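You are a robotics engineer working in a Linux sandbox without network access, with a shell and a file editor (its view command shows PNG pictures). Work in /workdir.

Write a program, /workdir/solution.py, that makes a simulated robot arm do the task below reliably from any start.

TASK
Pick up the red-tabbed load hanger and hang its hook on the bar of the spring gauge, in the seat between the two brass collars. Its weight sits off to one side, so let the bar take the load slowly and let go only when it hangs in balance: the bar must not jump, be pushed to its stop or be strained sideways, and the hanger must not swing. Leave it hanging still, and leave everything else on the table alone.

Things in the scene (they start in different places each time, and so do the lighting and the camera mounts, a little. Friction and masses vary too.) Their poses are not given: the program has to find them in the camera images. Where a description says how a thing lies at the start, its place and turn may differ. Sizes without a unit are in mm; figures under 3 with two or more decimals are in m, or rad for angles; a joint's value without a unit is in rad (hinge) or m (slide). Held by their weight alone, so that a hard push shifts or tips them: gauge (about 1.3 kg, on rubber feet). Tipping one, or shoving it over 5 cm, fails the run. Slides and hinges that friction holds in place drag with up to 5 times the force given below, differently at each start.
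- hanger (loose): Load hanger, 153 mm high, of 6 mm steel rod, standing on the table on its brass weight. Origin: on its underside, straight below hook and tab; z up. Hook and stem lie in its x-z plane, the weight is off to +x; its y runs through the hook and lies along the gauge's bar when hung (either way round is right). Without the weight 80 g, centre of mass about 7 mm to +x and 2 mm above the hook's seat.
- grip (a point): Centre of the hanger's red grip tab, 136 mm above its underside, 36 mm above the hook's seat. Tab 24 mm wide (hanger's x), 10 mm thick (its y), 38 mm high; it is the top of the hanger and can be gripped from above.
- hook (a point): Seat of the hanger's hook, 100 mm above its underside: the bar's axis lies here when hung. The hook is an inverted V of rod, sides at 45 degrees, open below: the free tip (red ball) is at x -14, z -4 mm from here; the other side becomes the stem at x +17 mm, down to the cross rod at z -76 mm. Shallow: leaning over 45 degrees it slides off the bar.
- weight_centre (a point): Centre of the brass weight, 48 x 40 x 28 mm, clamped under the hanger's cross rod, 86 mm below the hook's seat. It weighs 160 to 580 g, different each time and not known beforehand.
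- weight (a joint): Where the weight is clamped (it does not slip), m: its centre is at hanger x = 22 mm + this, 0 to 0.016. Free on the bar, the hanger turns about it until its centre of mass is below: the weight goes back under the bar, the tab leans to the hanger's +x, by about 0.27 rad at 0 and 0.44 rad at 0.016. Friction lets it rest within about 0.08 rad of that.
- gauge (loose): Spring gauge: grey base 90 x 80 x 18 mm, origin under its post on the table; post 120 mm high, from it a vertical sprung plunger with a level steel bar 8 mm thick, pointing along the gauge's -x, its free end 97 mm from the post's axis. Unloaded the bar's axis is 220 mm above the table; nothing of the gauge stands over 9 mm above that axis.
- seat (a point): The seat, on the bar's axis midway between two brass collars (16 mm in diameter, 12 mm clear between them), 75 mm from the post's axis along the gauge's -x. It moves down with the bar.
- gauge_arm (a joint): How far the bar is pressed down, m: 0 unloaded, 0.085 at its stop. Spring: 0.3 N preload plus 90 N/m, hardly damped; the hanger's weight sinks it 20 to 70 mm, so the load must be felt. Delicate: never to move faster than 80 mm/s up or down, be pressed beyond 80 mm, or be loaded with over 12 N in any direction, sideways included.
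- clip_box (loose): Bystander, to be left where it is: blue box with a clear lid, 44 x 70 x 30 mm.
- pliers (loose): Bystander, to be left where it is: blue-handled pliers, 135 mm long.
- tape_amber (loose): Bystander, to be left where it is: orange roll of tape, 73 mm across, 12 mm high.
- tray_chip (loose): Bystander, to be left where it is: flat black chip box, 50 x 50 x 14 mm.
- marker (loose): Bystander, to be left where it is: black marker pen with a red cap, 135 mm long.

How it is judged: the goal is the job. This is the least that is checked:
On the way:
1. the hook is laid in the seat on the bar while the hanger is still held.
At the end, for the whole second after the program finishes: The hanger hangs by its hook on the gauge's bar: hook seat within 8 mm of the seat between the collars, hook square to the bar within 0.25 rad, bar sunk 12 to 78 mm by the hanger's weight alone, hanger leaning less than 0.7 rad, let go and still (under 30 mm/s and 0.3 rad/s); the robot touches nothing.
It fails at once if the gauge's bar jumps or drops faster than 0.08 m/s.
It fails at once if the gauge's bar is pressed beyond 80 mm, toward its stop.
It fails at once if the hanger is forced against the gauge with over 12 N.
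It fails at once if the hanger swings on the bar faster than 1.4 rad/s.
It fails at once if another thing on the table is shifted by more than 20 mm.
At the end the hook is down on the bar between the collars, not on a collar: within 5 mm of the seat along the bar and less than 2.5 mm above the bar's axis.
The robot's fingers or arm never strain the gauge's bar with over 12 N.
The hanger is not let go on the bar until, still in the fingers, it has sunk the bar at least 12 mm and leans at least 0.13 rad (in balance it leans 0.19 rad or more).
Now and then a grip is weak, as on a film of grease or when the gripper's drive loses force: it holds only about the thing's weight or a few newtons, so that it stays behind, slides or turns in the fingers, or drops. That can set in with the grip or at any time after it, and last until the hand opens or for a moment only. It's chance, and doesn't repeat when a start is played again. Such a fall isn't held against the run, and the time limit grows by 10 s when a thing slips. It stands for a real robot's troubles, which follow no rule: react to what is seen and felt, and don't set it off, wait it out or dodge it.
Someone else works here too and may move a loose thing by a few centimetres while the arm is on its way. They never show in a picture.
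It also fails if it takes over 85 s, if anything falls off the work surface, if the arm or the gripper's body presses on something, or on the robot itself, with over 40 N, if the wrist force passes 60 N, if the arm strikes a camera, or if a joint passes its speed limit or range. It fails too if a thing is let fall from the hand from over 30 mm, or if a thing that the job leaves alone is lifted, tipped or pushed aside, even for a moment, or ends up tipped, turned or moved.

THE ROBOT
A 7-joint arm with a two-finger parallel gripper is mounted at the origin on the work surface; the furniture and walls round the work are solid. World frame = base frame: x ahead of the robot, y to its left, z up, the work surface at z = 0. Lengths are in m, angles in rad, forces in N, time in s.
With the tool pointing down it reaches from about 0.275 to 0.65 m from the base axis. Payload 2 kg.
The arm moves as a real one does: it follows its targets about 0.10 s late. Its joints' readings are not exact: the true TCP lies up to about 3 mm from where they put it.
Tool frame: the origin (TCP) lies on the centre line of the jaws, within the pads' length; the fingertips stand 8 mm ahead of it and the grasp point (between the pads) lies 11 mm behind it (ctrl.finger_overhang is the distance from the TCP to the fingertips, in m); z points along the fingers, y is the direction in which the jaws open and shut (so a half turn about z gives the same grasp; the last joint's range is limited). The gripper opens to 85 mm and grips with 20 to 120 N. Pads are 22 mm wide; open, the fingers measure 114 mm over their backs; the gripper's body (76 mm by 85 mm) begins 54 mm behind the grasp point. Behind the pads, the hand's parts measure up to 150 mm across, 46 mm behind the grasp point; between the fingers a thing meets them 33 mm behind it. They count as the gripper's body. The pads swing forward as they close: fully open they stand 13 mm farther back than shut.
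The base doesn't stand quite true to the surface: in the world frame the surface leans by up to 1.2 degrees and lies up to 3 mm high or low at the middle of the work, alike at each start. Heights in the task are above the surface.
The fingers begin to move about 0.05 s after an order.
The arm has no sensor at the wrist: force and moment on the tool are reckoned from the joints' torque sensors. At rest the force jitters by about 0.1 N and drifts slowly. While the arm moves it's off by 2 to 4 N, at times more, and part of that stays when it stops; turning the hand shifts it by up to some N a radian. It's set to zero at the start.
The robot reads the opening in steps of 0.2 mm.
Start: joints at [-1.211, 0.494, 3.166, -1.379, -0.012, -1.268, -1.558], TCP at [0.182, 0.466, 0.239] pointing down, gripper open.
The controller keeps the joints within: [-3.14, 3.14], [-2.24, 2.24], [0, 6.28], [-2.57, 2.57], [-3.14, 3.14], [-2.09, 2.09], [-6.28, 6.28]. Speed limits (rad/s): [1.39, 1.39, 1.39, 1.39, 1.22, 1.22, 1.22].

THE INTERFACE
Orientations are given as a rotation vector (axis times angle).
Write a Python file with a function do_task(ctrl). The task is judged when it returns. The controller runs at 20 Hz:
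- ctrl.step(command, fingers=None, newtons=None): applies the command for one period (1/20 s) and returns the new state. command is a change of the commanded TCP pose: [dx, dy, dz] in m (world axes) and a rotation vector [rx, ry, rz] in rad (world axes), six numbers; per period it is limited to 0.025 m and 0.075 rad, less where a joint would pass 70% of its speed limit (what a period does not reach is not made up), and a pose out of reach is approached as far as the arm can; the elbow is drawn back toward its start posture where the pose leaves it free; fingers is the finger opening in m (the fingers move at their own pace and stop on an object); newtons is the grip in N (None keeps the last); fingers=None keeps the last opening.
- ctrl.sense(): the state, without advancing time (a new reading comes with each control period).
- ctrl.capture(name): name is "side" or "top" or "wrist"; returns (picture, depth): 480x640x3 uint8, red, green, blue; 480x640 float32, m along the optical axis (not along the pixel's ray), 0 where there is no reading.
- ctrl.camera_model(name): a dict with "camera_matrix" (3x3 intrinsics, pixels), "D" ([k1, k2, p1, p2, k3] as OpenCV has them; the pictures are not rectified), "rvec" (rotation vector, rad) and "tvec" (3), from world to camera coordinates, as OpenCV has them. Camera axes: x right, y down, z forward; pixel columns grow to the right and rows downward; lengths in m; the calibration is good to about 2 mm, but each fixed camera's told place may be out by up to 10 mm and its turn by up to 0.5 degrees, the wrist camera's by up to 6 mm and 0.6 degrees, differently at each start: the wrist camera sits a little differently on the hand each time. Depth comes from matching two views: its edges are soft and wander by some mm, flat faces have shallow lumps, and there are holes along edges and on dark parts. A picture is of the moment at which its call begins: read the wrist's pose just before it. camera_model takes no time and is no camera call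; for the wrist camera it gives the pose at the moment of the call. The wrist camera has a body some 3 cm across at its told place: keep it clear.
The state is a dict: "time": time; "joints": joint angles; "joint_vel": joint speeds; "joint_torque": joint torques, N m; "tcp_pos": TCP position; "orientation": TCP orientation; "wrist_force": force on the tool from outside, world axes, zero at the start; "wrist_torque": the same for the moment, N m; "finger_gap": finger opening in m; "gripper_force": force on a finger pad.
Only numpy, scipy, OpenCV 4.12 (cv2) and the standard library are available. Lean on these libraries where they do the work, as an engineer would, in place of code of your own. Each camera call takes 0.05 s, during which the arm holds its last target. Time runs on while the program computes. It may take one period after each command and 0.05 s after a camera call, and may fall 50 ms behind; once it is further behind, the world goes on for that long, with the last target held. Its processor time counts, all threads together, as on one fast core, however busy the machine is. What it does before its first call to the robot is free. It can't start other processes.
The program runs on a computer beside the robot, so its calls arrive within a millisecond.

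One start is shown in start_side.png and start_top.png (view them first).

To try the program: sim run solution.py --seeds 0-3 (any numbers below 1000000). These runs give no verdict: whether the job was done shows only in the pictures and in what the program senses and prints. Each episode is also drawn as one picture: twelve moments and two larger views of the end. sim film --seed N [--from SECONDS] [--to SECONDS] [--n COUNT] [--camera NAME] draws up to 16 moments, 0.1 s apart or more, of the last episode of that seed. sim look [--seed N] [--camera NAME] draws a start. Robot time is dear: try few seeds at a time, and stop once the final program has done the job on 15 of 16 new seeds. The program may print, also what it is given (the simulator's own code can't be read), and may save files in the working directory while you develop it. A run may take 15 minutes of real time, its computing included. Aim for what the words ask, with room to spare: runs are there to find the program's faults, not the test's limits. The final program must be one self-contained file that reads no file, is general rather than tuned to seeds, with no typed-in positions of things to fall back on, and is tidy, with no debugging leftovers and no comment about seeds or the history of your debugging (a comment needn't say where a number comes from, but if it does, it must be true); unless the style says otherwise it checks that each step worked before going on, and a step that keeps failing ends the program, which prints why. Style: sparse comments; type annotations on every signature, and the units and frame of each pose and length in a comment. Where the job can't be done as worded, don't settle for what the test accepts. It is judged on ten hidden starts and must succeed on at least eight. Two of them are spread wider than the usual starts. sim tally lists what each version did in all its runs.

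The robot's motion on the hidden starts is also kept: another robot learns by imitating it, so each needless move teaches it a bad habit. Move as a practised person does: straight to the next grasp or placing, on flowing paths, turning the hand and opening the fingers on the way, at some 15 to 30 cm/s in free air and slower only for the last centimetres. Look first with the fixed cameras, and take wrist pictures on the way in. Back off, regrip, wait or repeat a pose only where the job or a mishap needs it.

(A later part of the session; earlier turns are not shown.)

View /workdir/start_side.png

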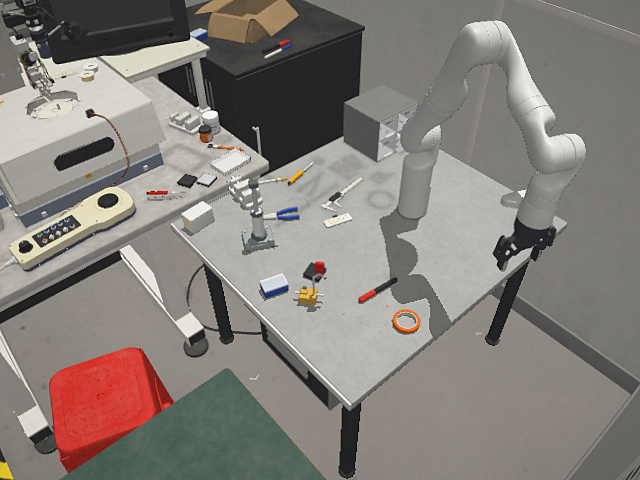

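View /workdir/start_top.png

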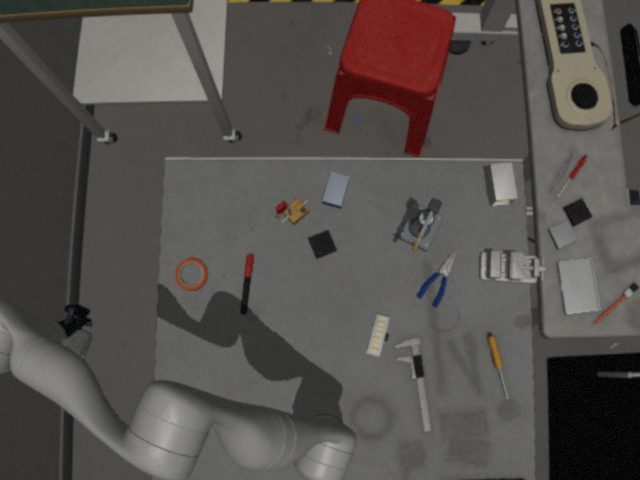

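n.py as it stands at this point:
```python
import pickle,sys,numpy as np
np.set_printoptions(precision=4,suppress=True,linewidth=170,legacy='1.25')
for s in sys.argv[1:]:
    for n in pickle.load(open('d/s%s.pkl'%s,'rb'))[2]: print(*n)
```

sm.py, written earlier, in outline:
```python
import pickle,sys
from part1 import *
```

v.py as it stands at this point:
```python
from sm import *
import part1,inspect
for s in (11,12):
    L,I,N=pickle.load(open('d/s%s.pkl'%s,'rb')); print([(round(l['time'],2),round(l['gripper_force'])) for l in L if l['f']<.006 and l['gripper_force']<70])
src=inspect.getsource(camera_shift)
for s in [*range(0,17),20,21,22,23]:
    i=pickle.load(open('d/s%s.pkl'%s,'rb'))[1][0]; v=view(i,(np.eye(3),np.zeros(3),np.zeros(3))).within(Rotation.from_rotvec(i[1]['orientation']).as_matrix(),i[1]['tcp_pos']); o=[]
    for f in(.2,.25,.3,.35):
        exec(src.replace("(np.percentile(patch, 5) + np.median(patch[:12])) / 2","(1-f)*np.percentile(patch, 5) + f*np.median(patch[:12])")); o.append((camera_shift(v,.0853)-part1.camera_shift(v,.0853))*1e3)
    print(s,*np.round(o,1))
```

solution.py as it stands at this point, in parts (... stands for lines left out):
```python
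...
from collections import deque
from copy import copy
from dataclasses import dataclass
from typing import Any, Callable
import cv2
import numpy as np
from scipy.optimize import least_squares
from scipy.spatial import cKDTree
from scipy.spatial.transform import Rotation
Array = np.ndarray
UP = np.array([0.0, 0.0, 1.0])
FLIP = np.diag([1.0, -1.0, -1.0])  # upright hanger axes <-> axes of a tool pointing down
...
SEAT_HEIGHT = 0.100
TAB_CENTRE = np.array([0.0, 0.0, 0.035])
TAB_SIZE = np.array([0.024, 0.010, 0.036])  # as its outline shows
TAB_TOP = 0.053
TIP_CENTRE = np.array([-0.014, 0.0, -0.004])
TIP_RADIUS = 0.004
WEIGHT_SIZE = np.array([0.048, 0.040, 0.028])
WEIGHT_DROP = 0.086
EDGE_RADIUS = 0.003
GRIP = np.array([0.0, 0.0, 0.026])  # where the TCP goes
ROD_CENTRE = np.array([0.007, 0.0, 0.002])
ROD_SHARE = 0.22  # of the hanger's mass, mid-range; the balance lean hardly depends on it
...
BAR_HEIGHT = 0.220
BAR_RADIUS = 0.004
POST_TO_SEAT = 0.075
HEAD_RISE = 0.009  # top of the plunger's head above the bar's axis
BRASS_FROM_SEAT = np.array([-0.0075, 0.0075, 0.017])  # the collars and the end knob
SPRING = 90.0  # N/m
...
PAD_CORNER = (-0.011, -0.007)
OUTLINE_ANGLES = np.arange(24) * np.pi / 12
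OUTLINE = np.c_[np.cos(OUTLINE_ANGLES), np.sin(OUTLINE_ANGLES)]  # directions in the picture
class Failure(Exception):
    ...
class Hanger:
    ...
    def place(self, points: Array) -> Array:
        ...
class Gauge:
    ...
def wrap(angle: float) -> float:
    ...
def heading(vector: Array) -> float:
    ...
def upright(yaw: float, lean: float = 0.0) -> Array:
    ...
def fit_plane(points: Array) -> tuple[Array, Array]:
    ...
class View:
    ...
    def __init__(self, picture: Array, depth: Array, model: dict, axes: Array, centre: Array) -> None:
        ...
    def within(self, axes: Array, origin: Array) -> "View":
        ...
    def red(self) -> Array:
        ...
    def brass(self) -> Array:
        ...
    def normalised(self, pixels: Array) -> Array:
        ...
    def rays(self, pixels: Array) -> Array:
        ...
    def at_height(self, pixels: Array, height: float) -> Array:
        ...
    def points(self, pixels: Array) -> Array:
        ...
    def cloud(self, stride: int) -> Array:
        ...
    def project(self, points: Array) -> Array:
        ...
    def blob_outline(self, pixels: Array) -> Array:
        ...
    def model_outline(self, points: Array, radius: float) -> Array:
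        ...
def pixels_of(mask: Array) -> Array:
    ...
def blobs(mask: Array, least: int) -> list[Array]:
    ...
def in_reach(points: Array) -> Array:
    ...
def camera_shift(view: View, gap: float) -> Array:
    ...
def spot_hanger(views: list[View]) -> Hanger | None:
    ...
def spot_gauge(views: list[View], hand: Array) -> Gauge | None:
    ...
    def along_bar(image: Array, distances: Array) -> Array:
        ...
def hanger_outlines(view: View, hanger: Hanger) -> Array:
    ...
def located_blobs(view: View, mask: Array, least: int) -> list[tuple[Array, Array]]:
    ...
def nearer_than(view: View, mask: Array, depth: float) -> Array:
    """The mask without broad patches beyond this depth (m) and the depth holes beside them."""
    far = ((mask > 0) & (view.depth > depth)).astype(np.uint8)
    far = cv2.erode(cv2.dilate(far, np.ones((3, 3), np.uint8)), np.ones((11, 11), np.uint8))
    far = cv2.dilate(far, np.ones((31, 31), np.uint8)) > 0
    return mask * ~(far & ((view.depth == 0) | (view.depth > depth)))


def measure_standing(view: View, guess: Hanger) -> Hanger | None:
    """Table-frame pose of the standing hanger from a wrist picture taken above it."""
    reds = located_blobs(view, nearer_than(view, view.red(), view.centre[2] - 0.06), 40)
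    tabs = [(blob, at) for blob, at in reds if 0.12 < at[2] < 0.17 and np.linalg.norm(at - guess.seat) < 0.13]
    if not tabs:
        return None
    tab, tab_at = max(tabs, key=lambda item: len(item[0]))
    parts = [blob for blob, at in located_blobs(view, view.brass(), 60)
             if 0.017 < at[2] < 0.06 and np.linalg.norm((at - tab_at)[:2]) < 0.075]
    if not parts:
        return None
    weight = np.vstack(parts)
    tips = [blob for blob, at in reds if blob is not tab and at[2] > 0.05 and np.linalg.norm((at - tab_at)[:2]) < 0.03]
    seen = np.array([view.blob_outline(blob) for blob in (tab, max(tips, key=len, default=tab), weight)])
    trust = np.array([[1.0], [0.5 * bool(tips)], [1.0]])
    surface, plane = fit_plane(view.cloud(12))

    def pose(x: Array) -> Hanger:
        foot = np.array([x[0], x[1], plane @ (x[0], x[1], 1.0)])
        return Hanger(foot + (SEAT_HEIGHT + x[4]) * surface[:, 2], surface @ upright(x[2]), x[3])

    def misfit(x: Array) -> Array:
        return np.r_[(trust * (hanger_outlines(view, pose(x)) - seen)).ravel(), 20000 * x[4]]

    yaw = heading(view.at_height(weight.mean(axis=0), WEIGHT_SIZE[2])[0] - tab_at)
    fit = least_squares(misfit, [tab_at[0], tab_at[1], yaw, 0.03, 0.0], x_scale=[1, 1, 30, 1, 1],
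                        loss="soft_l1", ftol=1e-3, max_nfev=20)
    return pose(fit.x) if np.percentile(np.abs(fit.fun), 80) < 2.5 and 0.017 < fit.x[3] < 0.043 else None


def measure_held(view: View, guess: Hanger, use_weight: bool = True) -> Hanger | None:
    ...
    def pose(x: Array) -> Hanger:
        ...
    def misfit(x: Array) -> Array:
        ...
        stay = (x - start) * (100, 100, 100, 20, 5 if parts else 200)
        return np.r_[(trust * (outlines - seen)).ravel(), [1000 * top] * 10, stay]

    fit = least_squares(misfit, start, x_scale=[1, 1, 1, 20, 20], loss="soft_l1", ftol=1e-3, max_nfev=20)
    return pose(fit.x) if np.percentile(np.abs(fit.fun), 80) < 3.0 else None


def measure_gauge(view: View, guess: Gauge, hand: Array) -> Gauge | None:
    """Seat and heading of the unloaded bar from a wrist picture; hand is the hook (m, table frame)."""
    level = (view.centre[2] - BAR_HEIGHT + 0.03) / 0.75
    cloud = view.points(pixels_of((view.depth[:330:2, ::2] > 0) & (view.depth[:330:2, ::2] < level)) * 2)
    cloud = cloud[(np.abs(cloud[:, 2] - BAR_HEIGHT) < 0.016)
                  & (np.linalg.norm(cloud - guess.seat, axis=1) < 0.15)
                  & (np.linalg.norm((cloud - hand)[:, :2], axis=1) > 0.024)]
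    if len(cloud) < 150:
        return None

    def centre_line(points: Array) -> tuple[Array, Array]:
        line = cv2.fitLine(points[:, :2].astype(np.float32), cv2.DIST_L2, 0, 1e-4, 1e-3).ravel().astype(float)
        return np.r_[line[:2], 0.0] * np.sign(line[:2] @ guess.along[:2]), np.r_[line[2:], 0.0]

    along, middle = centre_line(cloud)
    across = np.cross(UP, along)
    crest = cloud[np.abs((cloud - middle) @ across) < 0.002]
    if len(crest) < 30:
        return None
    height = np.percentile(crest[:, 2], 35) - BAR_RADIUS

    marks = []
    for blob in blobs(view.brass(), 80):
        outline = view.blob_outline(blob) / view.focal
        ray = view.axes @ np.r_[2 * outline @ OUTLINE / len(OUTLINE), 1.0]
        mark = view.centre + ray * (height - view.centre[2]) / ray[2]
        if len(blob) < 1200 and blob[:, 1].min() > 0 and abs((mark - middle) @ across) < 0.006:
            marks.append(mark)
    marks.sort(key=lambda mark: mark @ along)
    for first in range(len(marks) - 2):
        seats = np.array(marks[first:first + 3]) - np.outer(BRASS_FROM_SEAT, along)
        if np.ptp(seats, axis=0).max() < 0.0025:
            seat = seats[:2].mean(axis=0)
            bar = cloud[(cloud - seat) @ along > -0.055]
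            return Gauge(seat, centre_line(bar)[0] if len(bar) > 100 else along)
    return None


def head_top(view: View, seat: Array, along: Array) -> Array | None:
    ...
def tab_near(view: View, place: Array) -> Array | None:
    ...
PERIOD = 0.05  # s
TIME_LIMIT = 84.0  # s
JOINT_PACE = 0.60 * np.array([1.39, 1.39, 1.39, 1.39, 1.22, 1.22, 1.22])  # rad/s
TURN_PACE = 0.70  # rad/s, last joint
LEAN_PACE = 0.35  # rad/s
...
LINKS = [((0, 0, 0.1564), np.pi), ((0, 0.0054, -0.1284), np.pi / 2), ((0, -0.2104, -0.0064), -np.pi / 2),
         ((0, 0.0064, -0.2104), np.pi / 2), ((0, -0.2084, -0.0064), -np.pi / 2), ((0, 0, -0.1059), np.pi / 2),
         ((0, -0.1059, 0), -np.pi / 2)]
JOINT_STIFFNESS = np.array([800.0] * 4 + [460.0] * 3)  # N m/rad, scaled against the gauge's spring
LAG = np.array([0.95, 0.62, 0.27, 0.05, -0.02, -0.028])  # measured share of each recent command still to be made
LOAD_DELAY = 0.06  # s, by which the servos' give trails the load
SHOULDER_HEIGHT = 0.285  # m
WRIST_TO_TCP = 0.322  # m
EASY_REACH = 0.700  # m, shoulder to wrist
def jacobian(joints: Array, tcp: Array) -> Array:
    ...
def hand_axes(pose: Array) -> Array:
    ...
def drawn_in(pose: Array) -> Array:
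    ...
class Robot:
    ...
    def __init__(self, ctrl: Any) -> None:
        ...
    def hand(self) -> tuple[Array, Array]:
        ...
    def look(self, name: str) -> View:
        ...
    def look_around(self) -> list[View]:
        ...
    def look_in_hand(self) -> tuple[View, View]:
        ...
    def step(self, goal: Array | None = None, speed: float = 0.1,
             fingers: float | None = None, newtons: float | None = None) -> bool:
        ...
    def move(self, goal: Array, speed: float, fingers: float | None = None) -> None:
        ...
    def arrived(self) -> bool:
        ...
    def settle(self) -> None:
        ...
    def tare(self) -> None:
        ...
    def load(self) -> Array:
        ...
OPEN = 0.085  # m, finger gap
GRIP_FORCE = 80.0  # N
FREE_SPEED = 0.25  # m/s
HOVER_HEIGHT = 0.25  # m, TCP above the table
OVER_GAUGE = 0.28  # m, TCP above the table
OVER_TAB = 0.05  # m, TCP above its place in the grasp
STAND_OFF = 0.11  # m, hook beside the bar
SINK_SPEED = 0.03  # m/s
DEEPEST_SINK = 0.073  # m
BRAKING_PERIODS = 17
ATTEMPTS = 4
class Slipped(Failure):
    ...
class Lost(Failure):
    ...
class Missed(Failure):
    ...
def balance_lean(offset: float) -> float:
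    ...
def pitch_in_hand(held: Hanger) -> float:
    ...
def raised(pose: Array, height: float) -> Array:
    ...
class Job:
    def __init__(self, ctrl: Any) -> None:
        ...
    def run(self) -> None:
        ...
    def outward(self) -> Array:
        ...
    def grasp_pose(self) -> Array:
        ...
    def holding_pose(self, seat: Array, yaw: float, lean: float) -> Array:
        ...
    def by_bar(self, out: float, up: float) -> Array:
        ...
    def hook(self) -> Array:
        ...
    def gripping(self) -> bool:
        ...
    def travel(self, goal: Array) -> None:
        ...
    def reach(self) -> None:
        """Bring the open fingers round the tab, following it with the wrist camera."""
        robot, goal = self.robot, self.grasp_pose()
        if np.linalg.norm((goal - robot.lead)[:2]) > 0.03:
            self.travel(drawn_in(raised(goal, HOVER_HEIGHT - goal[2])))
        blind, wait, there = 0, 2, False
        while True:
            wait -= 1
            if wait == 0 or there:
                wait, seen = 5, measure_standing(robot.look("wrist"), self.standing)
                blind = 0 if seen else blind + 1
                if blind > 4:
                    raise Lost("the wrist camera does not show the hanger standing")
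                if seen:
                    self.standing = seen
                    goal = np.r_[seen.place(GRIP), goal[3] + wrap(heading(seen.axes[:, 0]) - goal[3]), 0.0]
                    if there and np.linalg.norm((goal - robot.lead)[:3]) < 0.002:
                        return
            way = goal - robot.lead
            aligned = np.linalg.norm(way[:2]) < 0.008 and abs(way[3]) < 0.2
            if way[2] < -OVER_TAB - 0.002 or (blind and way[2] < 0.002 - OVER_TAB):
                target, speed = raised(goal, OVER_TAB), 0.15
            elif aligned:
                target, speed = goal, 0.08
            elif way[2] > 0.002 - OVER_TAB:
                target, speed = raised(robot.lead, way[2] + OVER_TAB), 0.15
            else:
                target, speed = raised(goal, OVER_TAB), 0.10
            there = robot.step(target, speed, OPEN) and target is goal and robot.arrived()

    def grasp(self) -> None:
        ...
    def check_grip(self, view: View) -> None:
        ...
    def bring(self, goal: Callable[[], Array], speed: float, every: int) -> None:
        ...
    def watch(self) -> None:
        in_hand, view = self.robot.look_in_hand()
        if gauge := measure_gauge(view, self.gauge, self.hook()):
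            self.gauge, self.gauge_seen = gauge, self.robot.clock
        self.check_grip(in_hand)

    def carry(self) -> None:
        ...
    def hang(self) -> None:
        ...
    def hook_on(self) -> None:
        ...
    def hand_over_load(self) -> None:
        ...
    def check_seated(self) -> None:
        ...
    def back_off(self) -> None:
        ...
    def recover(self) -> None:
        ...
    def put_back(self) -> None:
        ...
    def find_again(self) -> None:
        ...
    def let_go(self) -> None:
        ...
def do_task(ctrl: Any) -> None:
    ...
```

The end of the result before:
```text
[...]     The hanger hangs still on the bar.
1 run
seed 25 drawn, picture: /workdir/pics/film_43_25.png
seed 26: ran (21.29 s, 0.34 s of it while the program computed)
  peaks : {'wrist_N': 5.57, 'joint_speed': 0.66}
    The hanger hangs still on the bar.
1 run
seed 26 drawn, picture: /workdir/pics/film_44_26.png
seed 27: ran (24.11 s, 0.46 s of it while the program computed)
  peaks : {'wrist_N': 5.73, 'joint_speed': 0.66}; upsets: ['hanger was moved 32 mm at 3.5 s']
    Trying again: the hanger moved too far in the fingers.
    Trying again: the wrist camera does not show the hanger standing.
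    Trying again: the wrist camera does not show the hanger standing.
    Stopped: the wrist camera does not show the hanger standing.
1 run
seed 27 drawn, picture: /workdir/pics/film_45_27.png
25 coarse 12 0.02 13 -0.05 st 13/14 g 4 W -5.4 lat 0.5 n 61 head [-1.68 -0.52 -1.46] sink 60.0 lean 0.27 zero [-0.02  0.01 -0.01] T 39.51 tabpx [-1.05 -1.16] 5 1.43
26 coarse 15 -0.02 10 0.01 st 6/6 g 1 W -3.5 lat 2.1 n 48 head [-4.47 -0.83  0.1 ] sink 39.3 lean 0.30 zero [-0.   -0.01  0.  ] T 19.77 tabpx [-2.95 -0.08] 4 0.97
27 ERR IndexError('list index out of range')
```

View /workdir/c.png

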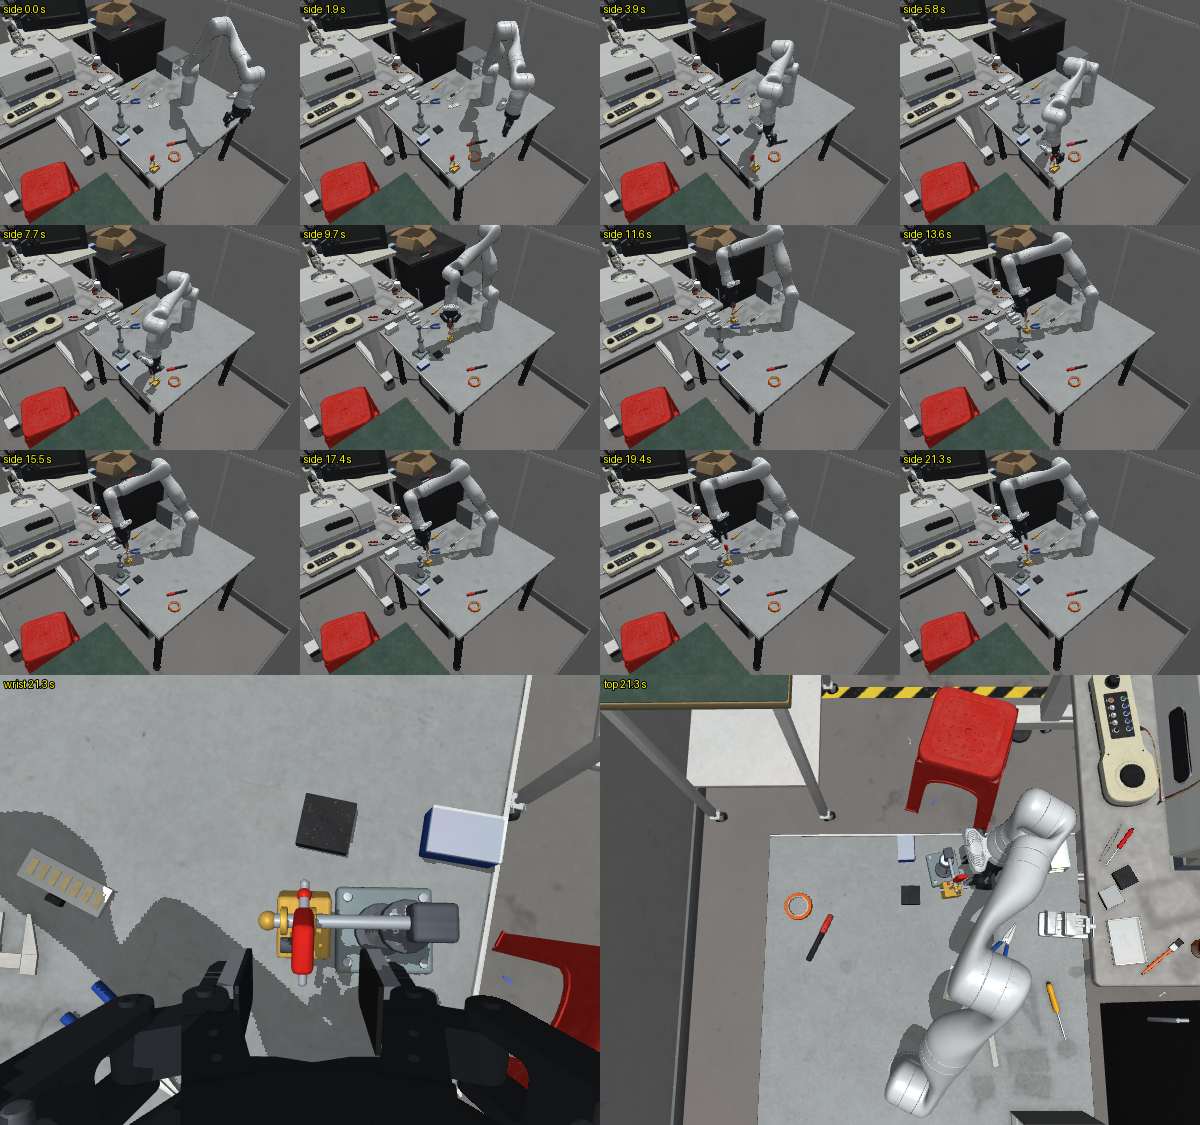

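```bash
cd /workdir; python3 n.py 26 | grep gauge; python3 n.py 27 | grep -E "held|stand" | cut -c1-120 | tail -32; cat > v.py <<'E'
from sm import *
T=[]
for s,k in ((26,'measure_gauge'),(27,'measure_standing')):
    L,I,N=pickle.load(open('d/s%s.pkl'%s,'rb')); g=[n for n in N if n[1]==k]
    g=g[-8:-2] if s==26 else [n for n in g if n[2] is None][0:9:4]
    for n in g: im=cv2.imdecode([i for i in I if i[1]['time']<n[0]-.02][-1][3],1)[...,::-1].copy(); cv2.putText(im,str(n[0]),(5,470),0,1,(0,255,0)); T.append(im)
cv2.imwrite('a.png',np.vstack([np.hstack(T[i:i+3]) for i in (0,3,6)]))
L,I,N=pickle.load(open('/workdir/d/s25.pkl','rb'))
for l in [l for l in L if l['wrist_force'][2]>7][::4]: print(round(l['time'],2),l['wrist_force'].round(),l['tcp_pos'][2].round(3),l['finger_gap'],l['gripper_force'])
E
python3 v.py
```

View /workdir/a.png

```text
0.27 spot_gauge (array([ 0.4465, -0.1122,  0.22  ]), 0.20943951023931928)
7.17 measure_gauge None
8.02 measure_gauge None
8.82 measure_gauge None
9.62 measure_gauge None
10.77 measure_gauge None
11.97 measure_gauge None
12.22 measure_gauge (array([ 0.4535, -0.109 ,  0.2264]), 0.20065159282176287)
12.47 measure_gauge None
12.92 measure_gauge None
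13.17 measure_gauge None
13.67 measure_gauge None
13.97 measure_gauge None
4.23 measure_standing (array([ 0.5411, -0.1813,  0.1101]), 2.111590380250534, 0.03728990999011505)
4.53 measure_standing (array([ 0.5411, -0.1812,  0.1101]), 2.1136297072191383, 0.037431986278165)
4.83 measure_standing (array([ 0.541 , -0.1809,  0.11  ]), 2.1149519694123353, 0.037256770664421526)
5.13 measure_standing (array([ 0.541 , -0.1807,  0.1102]), 2.1143543224545738, 0.03715570563126842)
6.68 measure_held (array([-0.0004, -0.    ,  0.025 ]), 0.0013105189976304128, (True,))
7.53 measure_held (array([-0.0026, -0.0002,  0.0277]), 0.06689323878325343, (True,))
8.33 measure_held (array([-0.0026, -0.0002,  0.0276]), 0.0651743935124109, (True,))
9.13 measure_held (array([-0.0025, -0.0002,  0.0277]), 0.0638208183547561, (True,))
9.38 measure_held (array([-0.0024, -0.0002,  0.0277]), 0.06358640750516369, (True,))
9.63 measure_held (array([-0.0026, -0.0002,  0.0277]), 0.06633363737458349, (True,))
9.88 measure_held (array([ 0.0012, -0.0002,  0.0288]), -0.008991520092526316, (True,))
10.33 measure_held (array([ 0.0051, -0.0002,  0.03  ]), -0.07873348171648624, (False,))
10.58 measure_held (array([ 0.0065, -0.0002,  0.0303]), -0.10678183171642243, (False,))
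11.08 measure_held (array([ 0.0086, -0.0002,  0.0308]), -0.14246645452374498, (False,))
15.78 measure_held None
17.13 measure_standing None
17.43 measure_standing None
17.73 measure_standing None
17.98 measure_standing None
18.08 measure_standing None
18.53 measure_held None
19.33 measure_standing None
19.63 measure_standing None
19.93 measure_standing None
20.18 measure_standing None
20.28 measure_standing None
20.73 measure_held None
21.53 measure_standing None
21.83 measure_standing None
22.13 measure_standing None
22.38 measure_standing None
22.48 measure_standing None
19.66 [-2.  2.  8.] 0.149 0.023426 11.49215430021286
19.86 [-2.  4. 13.] 0.147 0.023426 12.048626840114594
20.06 [-2.  2. 18.] 0.147 0.023426 12.519651353359222
20.26 [-2.  2. 24.] 0.146 0.023426 13.140165656805038
20.46 [-5.  3. 29.] 0.146 0.023426 13.501846590943387
20.66 [-2.  1. 16.] 0.143 0.023868 5.920178219676018
20.86 [1. 3. 7.] 0.137 0.024089 2.568319234997034
```

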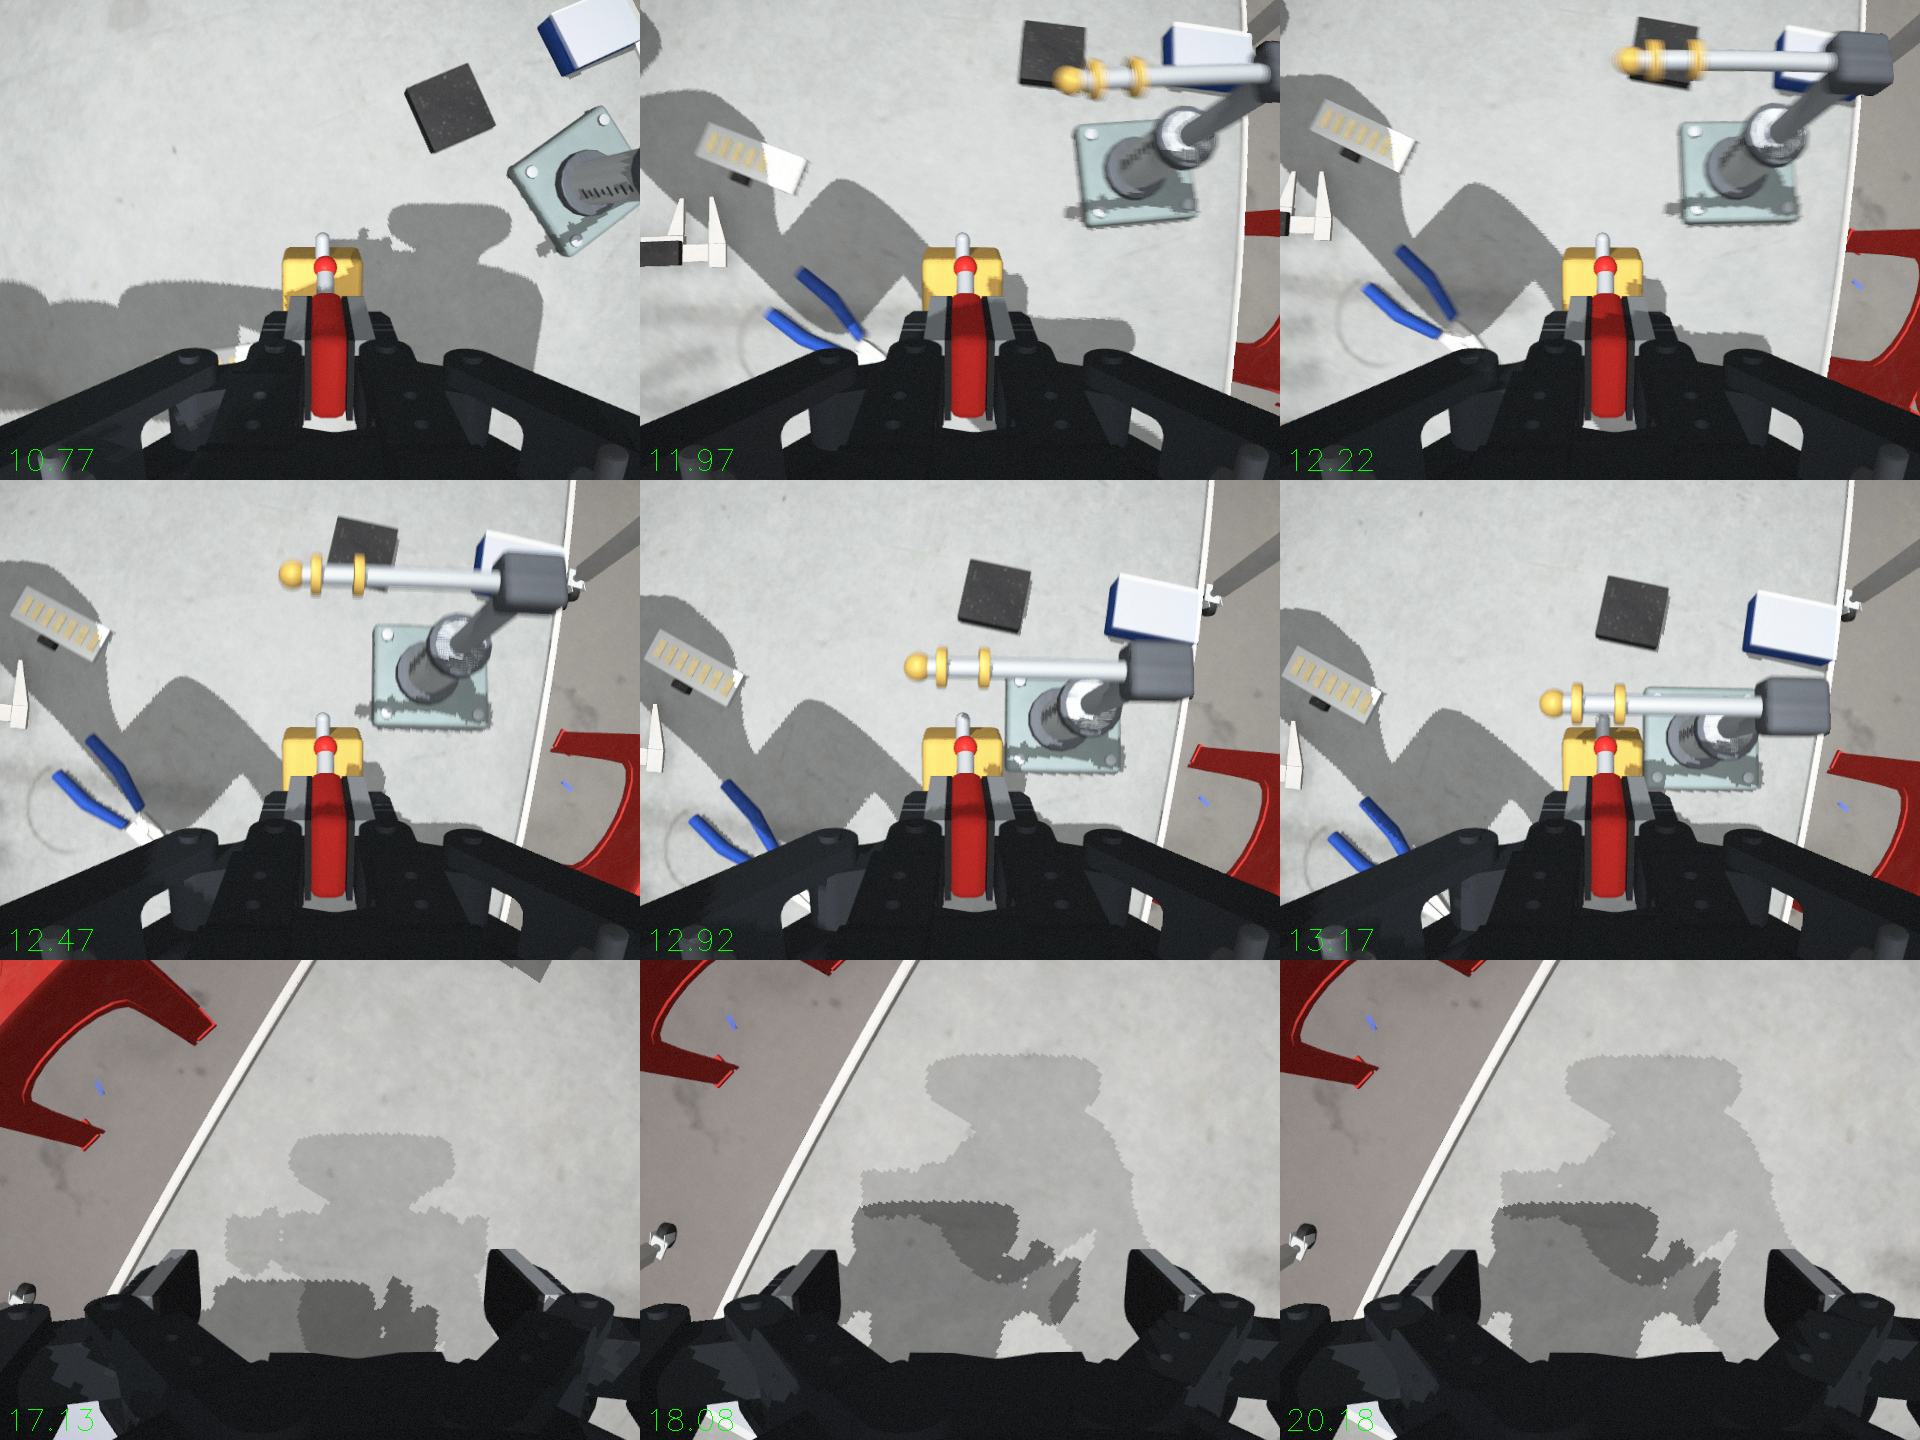

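```bash
cd /workdir; cat > v.py <<'E'
from sm import *
import inspect
src=inspect.getsource(measure_gauge).replace("    for first in","    print('   ',np.diff([m@along for m in marks])*1e3,np.array([(m-middle)@across for m in marks])*1e3,end='')\n    for first in"); exec(src)
for s in (26,13,10,24,12,3):
    L,I,N=pickle.load(open('d/s%s.pkl'%s,'rb')); cal=[n for n in N if n[1]=='cal'][0][2:]; g=[n for n in N if n[1]=='measure_gauge']; g0=[n[2] for n in g if n[2]][-1]; G=Gauge(g0[0],-upright(g0[1])[:,0]); print(s)
    for n in g[-7:-1]:
        i=[i for i in I if i[1]['time']<n[0]-.02][-1]; hook=(i[1]['tcp_pos']+Rotation.from_rotvec(i[1]['orientation']).apply([0,0,.025])-cal[1])@cal[0]
        v=view(i,cal); m=measure_gauge(v,G,hook); print(' out %.0f'%(np.linalg.norm((hook-G.seat)[:2])*1e3),n[2] is not None,m and ((m.seat-G.seat)*1e3,round(heading(-m.along),3)))
        if s==26 and abs(n[0]-12.92)<.01: print(v.hsv[170:205:2,338:352,1])
E
python3 v.py
```

```text
26
    [22.53] [-1.71 -1.26] out 106 False None
    [15.96  8.88] [-3.19 -2.38 -2.16] out 101 True (array([ 0.11,  0.17, -0.35]), 0.2)
    [9.95] [-5.56 -5.46] out 82 False None
    [17.43 10.16] [-3.41 -3.48 -3.6 ] out 47 False None
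[[ 14  82 135 140 147 143 144 143 143 133 119  76  16   2]
 [ 23 121 149 145 140 134 141 140 144 145 146 107  27   9]
 [ 24 130 144 137 135 138 137 140 140 136 145 120  37   4]
 [ 20 117 135 124 128 131 130 131 134 137 138 130  46  10]
 [  4  96 130 119 118 121 123 129 133 134 137 129  48  10]
 [  4  77 126 108 107 109 115 121 127 130 134 128  46  13]
 [  6  64 121 104 100 101 107 113 120 123 131 126  47  17]
 [  7  45 123 100  98  96 103 115 114 121 129 121  39  13]
 [  3  58 127 106 103 101 104 115 116 122 130 128  43  13]
 [  0  77 131 113 109 106 108 115 119 126 132 134  40  14]
 [  3  92 135 124 120 113 118 119 122 130 133 132  36  12]
 [  5 103 139 128 125 126 126 127 124 132 134 137  43  15]
 [  9 116 141 131 132 134 131 133 132 137 137 133  38  16]
 [ 23 135 144 136 136 138 136 138 143 137 142 128  25  10]
 [ 37 147 147 139 139 144 142 140 147 138 146 116  15   5]
 [ 58 148 146 147 145 149 150 146 146 148 150  89  15   9]
 [ 58 148 148 149 151 147 143 145 142 152 144  48   4   6]
 [ 52 133 143 147 146 144 144 145 143 152 132  20   3   3]]
    [17.19  9.94] [-1.9  -1.76 -1.74] out 33 False None
    [] [] out 10 False None
13
 out 171 False None
    [16.24  9.31] [-2.52 -2.07 -1.58] out 116 True (array([ 0.75,  0.52, -0.53]), -0.228)
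    [16.12  9.37] [-2.89 -2.73 -2.44] out 98 True (array([ 0.74,  0.23, -0.25]), -0.191)
    [16.14  9.35] [-2.13 -1.79 -1.61] out 79 True (array([ 0.52,  0.13, -0.07]), -0.204)
    [16.13  9.46] [-1.21 -0.9  -0.68] out 48 True (array([ 0.11,  0.17, -0.16]), -0.209)
    [16.18  9.34] [-1.09 -0.82 -0.85] out 34 True (array([ 0.  , -0.  ,  0.05]), -0.207)
10
    [] [] out 127 False None
    [16.26  9.36] [2.04 1.43 0.86] out 107 True (array([ 0.2 , -0.87, -0.58]), -0.329)
    [16.18  9.41] [1.48 0.91 0.53] out 87 True (array([ 0.23, -0.54, -0.41]), -0.331)
    [16.12  9.5 ] [ 0.89  0.24 -0.3 ] out 68 True (array([ 0.13, -0.29, -0.03]), -0.308)
    [16.26  9.34] [1.06 0.86 0.58] out 46 True (array([ 0.02, -0.14,  0.1 ]), -0.321)
    [16.22  9.42] [1.15 1.13 1.09] out 34 True (array([0.01, 0.02, 0.06]), -0.322)
24
 out 189 False None
 out 124 False None
    [16.08  9.38] [-2.8  -2.63 -2.48] out 101 True (array([-0.13,  0.62, -0.21]), 0.102)
    [16.28  9.29] [-2.4  -2.35 -2.22] out 81 True (array([-0.03,  0.44, -0.23]), 0.096)
    [16.2  9.3] [-0.86 -0.46 -0.37] out 49 True (array([-0.1 ,  0.16,  0.08]), 0.023)
    [16.21  9.31] [-1.15 -1.26 -1.25] out 34 True (array([ 0.01, -0.04,  0.04]), 0.052)
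12
 out 256 False None
 out 189 False None
 out 152 False None
    [16.19  9.41] [-1.96 -1.64 -1.3 ] out 87 True (array([ 0.42,  0.45, -0.64]), -0.247)
    [16.22  9.31] [-0.83 -0.46 -0.24] out 46 True (array([ 0.  ,  0.11, -0.08]), -0.295)
    [16.17  9.33] [-0.6  -0.35 -0.18] out 33 True (array([-0.05, -0.04,  0.07]), -0.296)
3
 out 180 False None
    [] [] out 117 False None
    [16.13  9.38] [-0.93 -0.73 -0.54] out 69 True (array([ 0.15,  0.17, -0.2 ]), 0.077)
    [16.1   9.34] [-0.52 -0.35 -0.27] out 49 True (array([ 0.07, -0.04, -0.04]), 0.083)
    [16.11  9.37] [-0.41 -0.38 -0.37] out 39 True (array([ 0.  , -0.02,  0.05]), 0.084)
    [] [] out 27 False None
```

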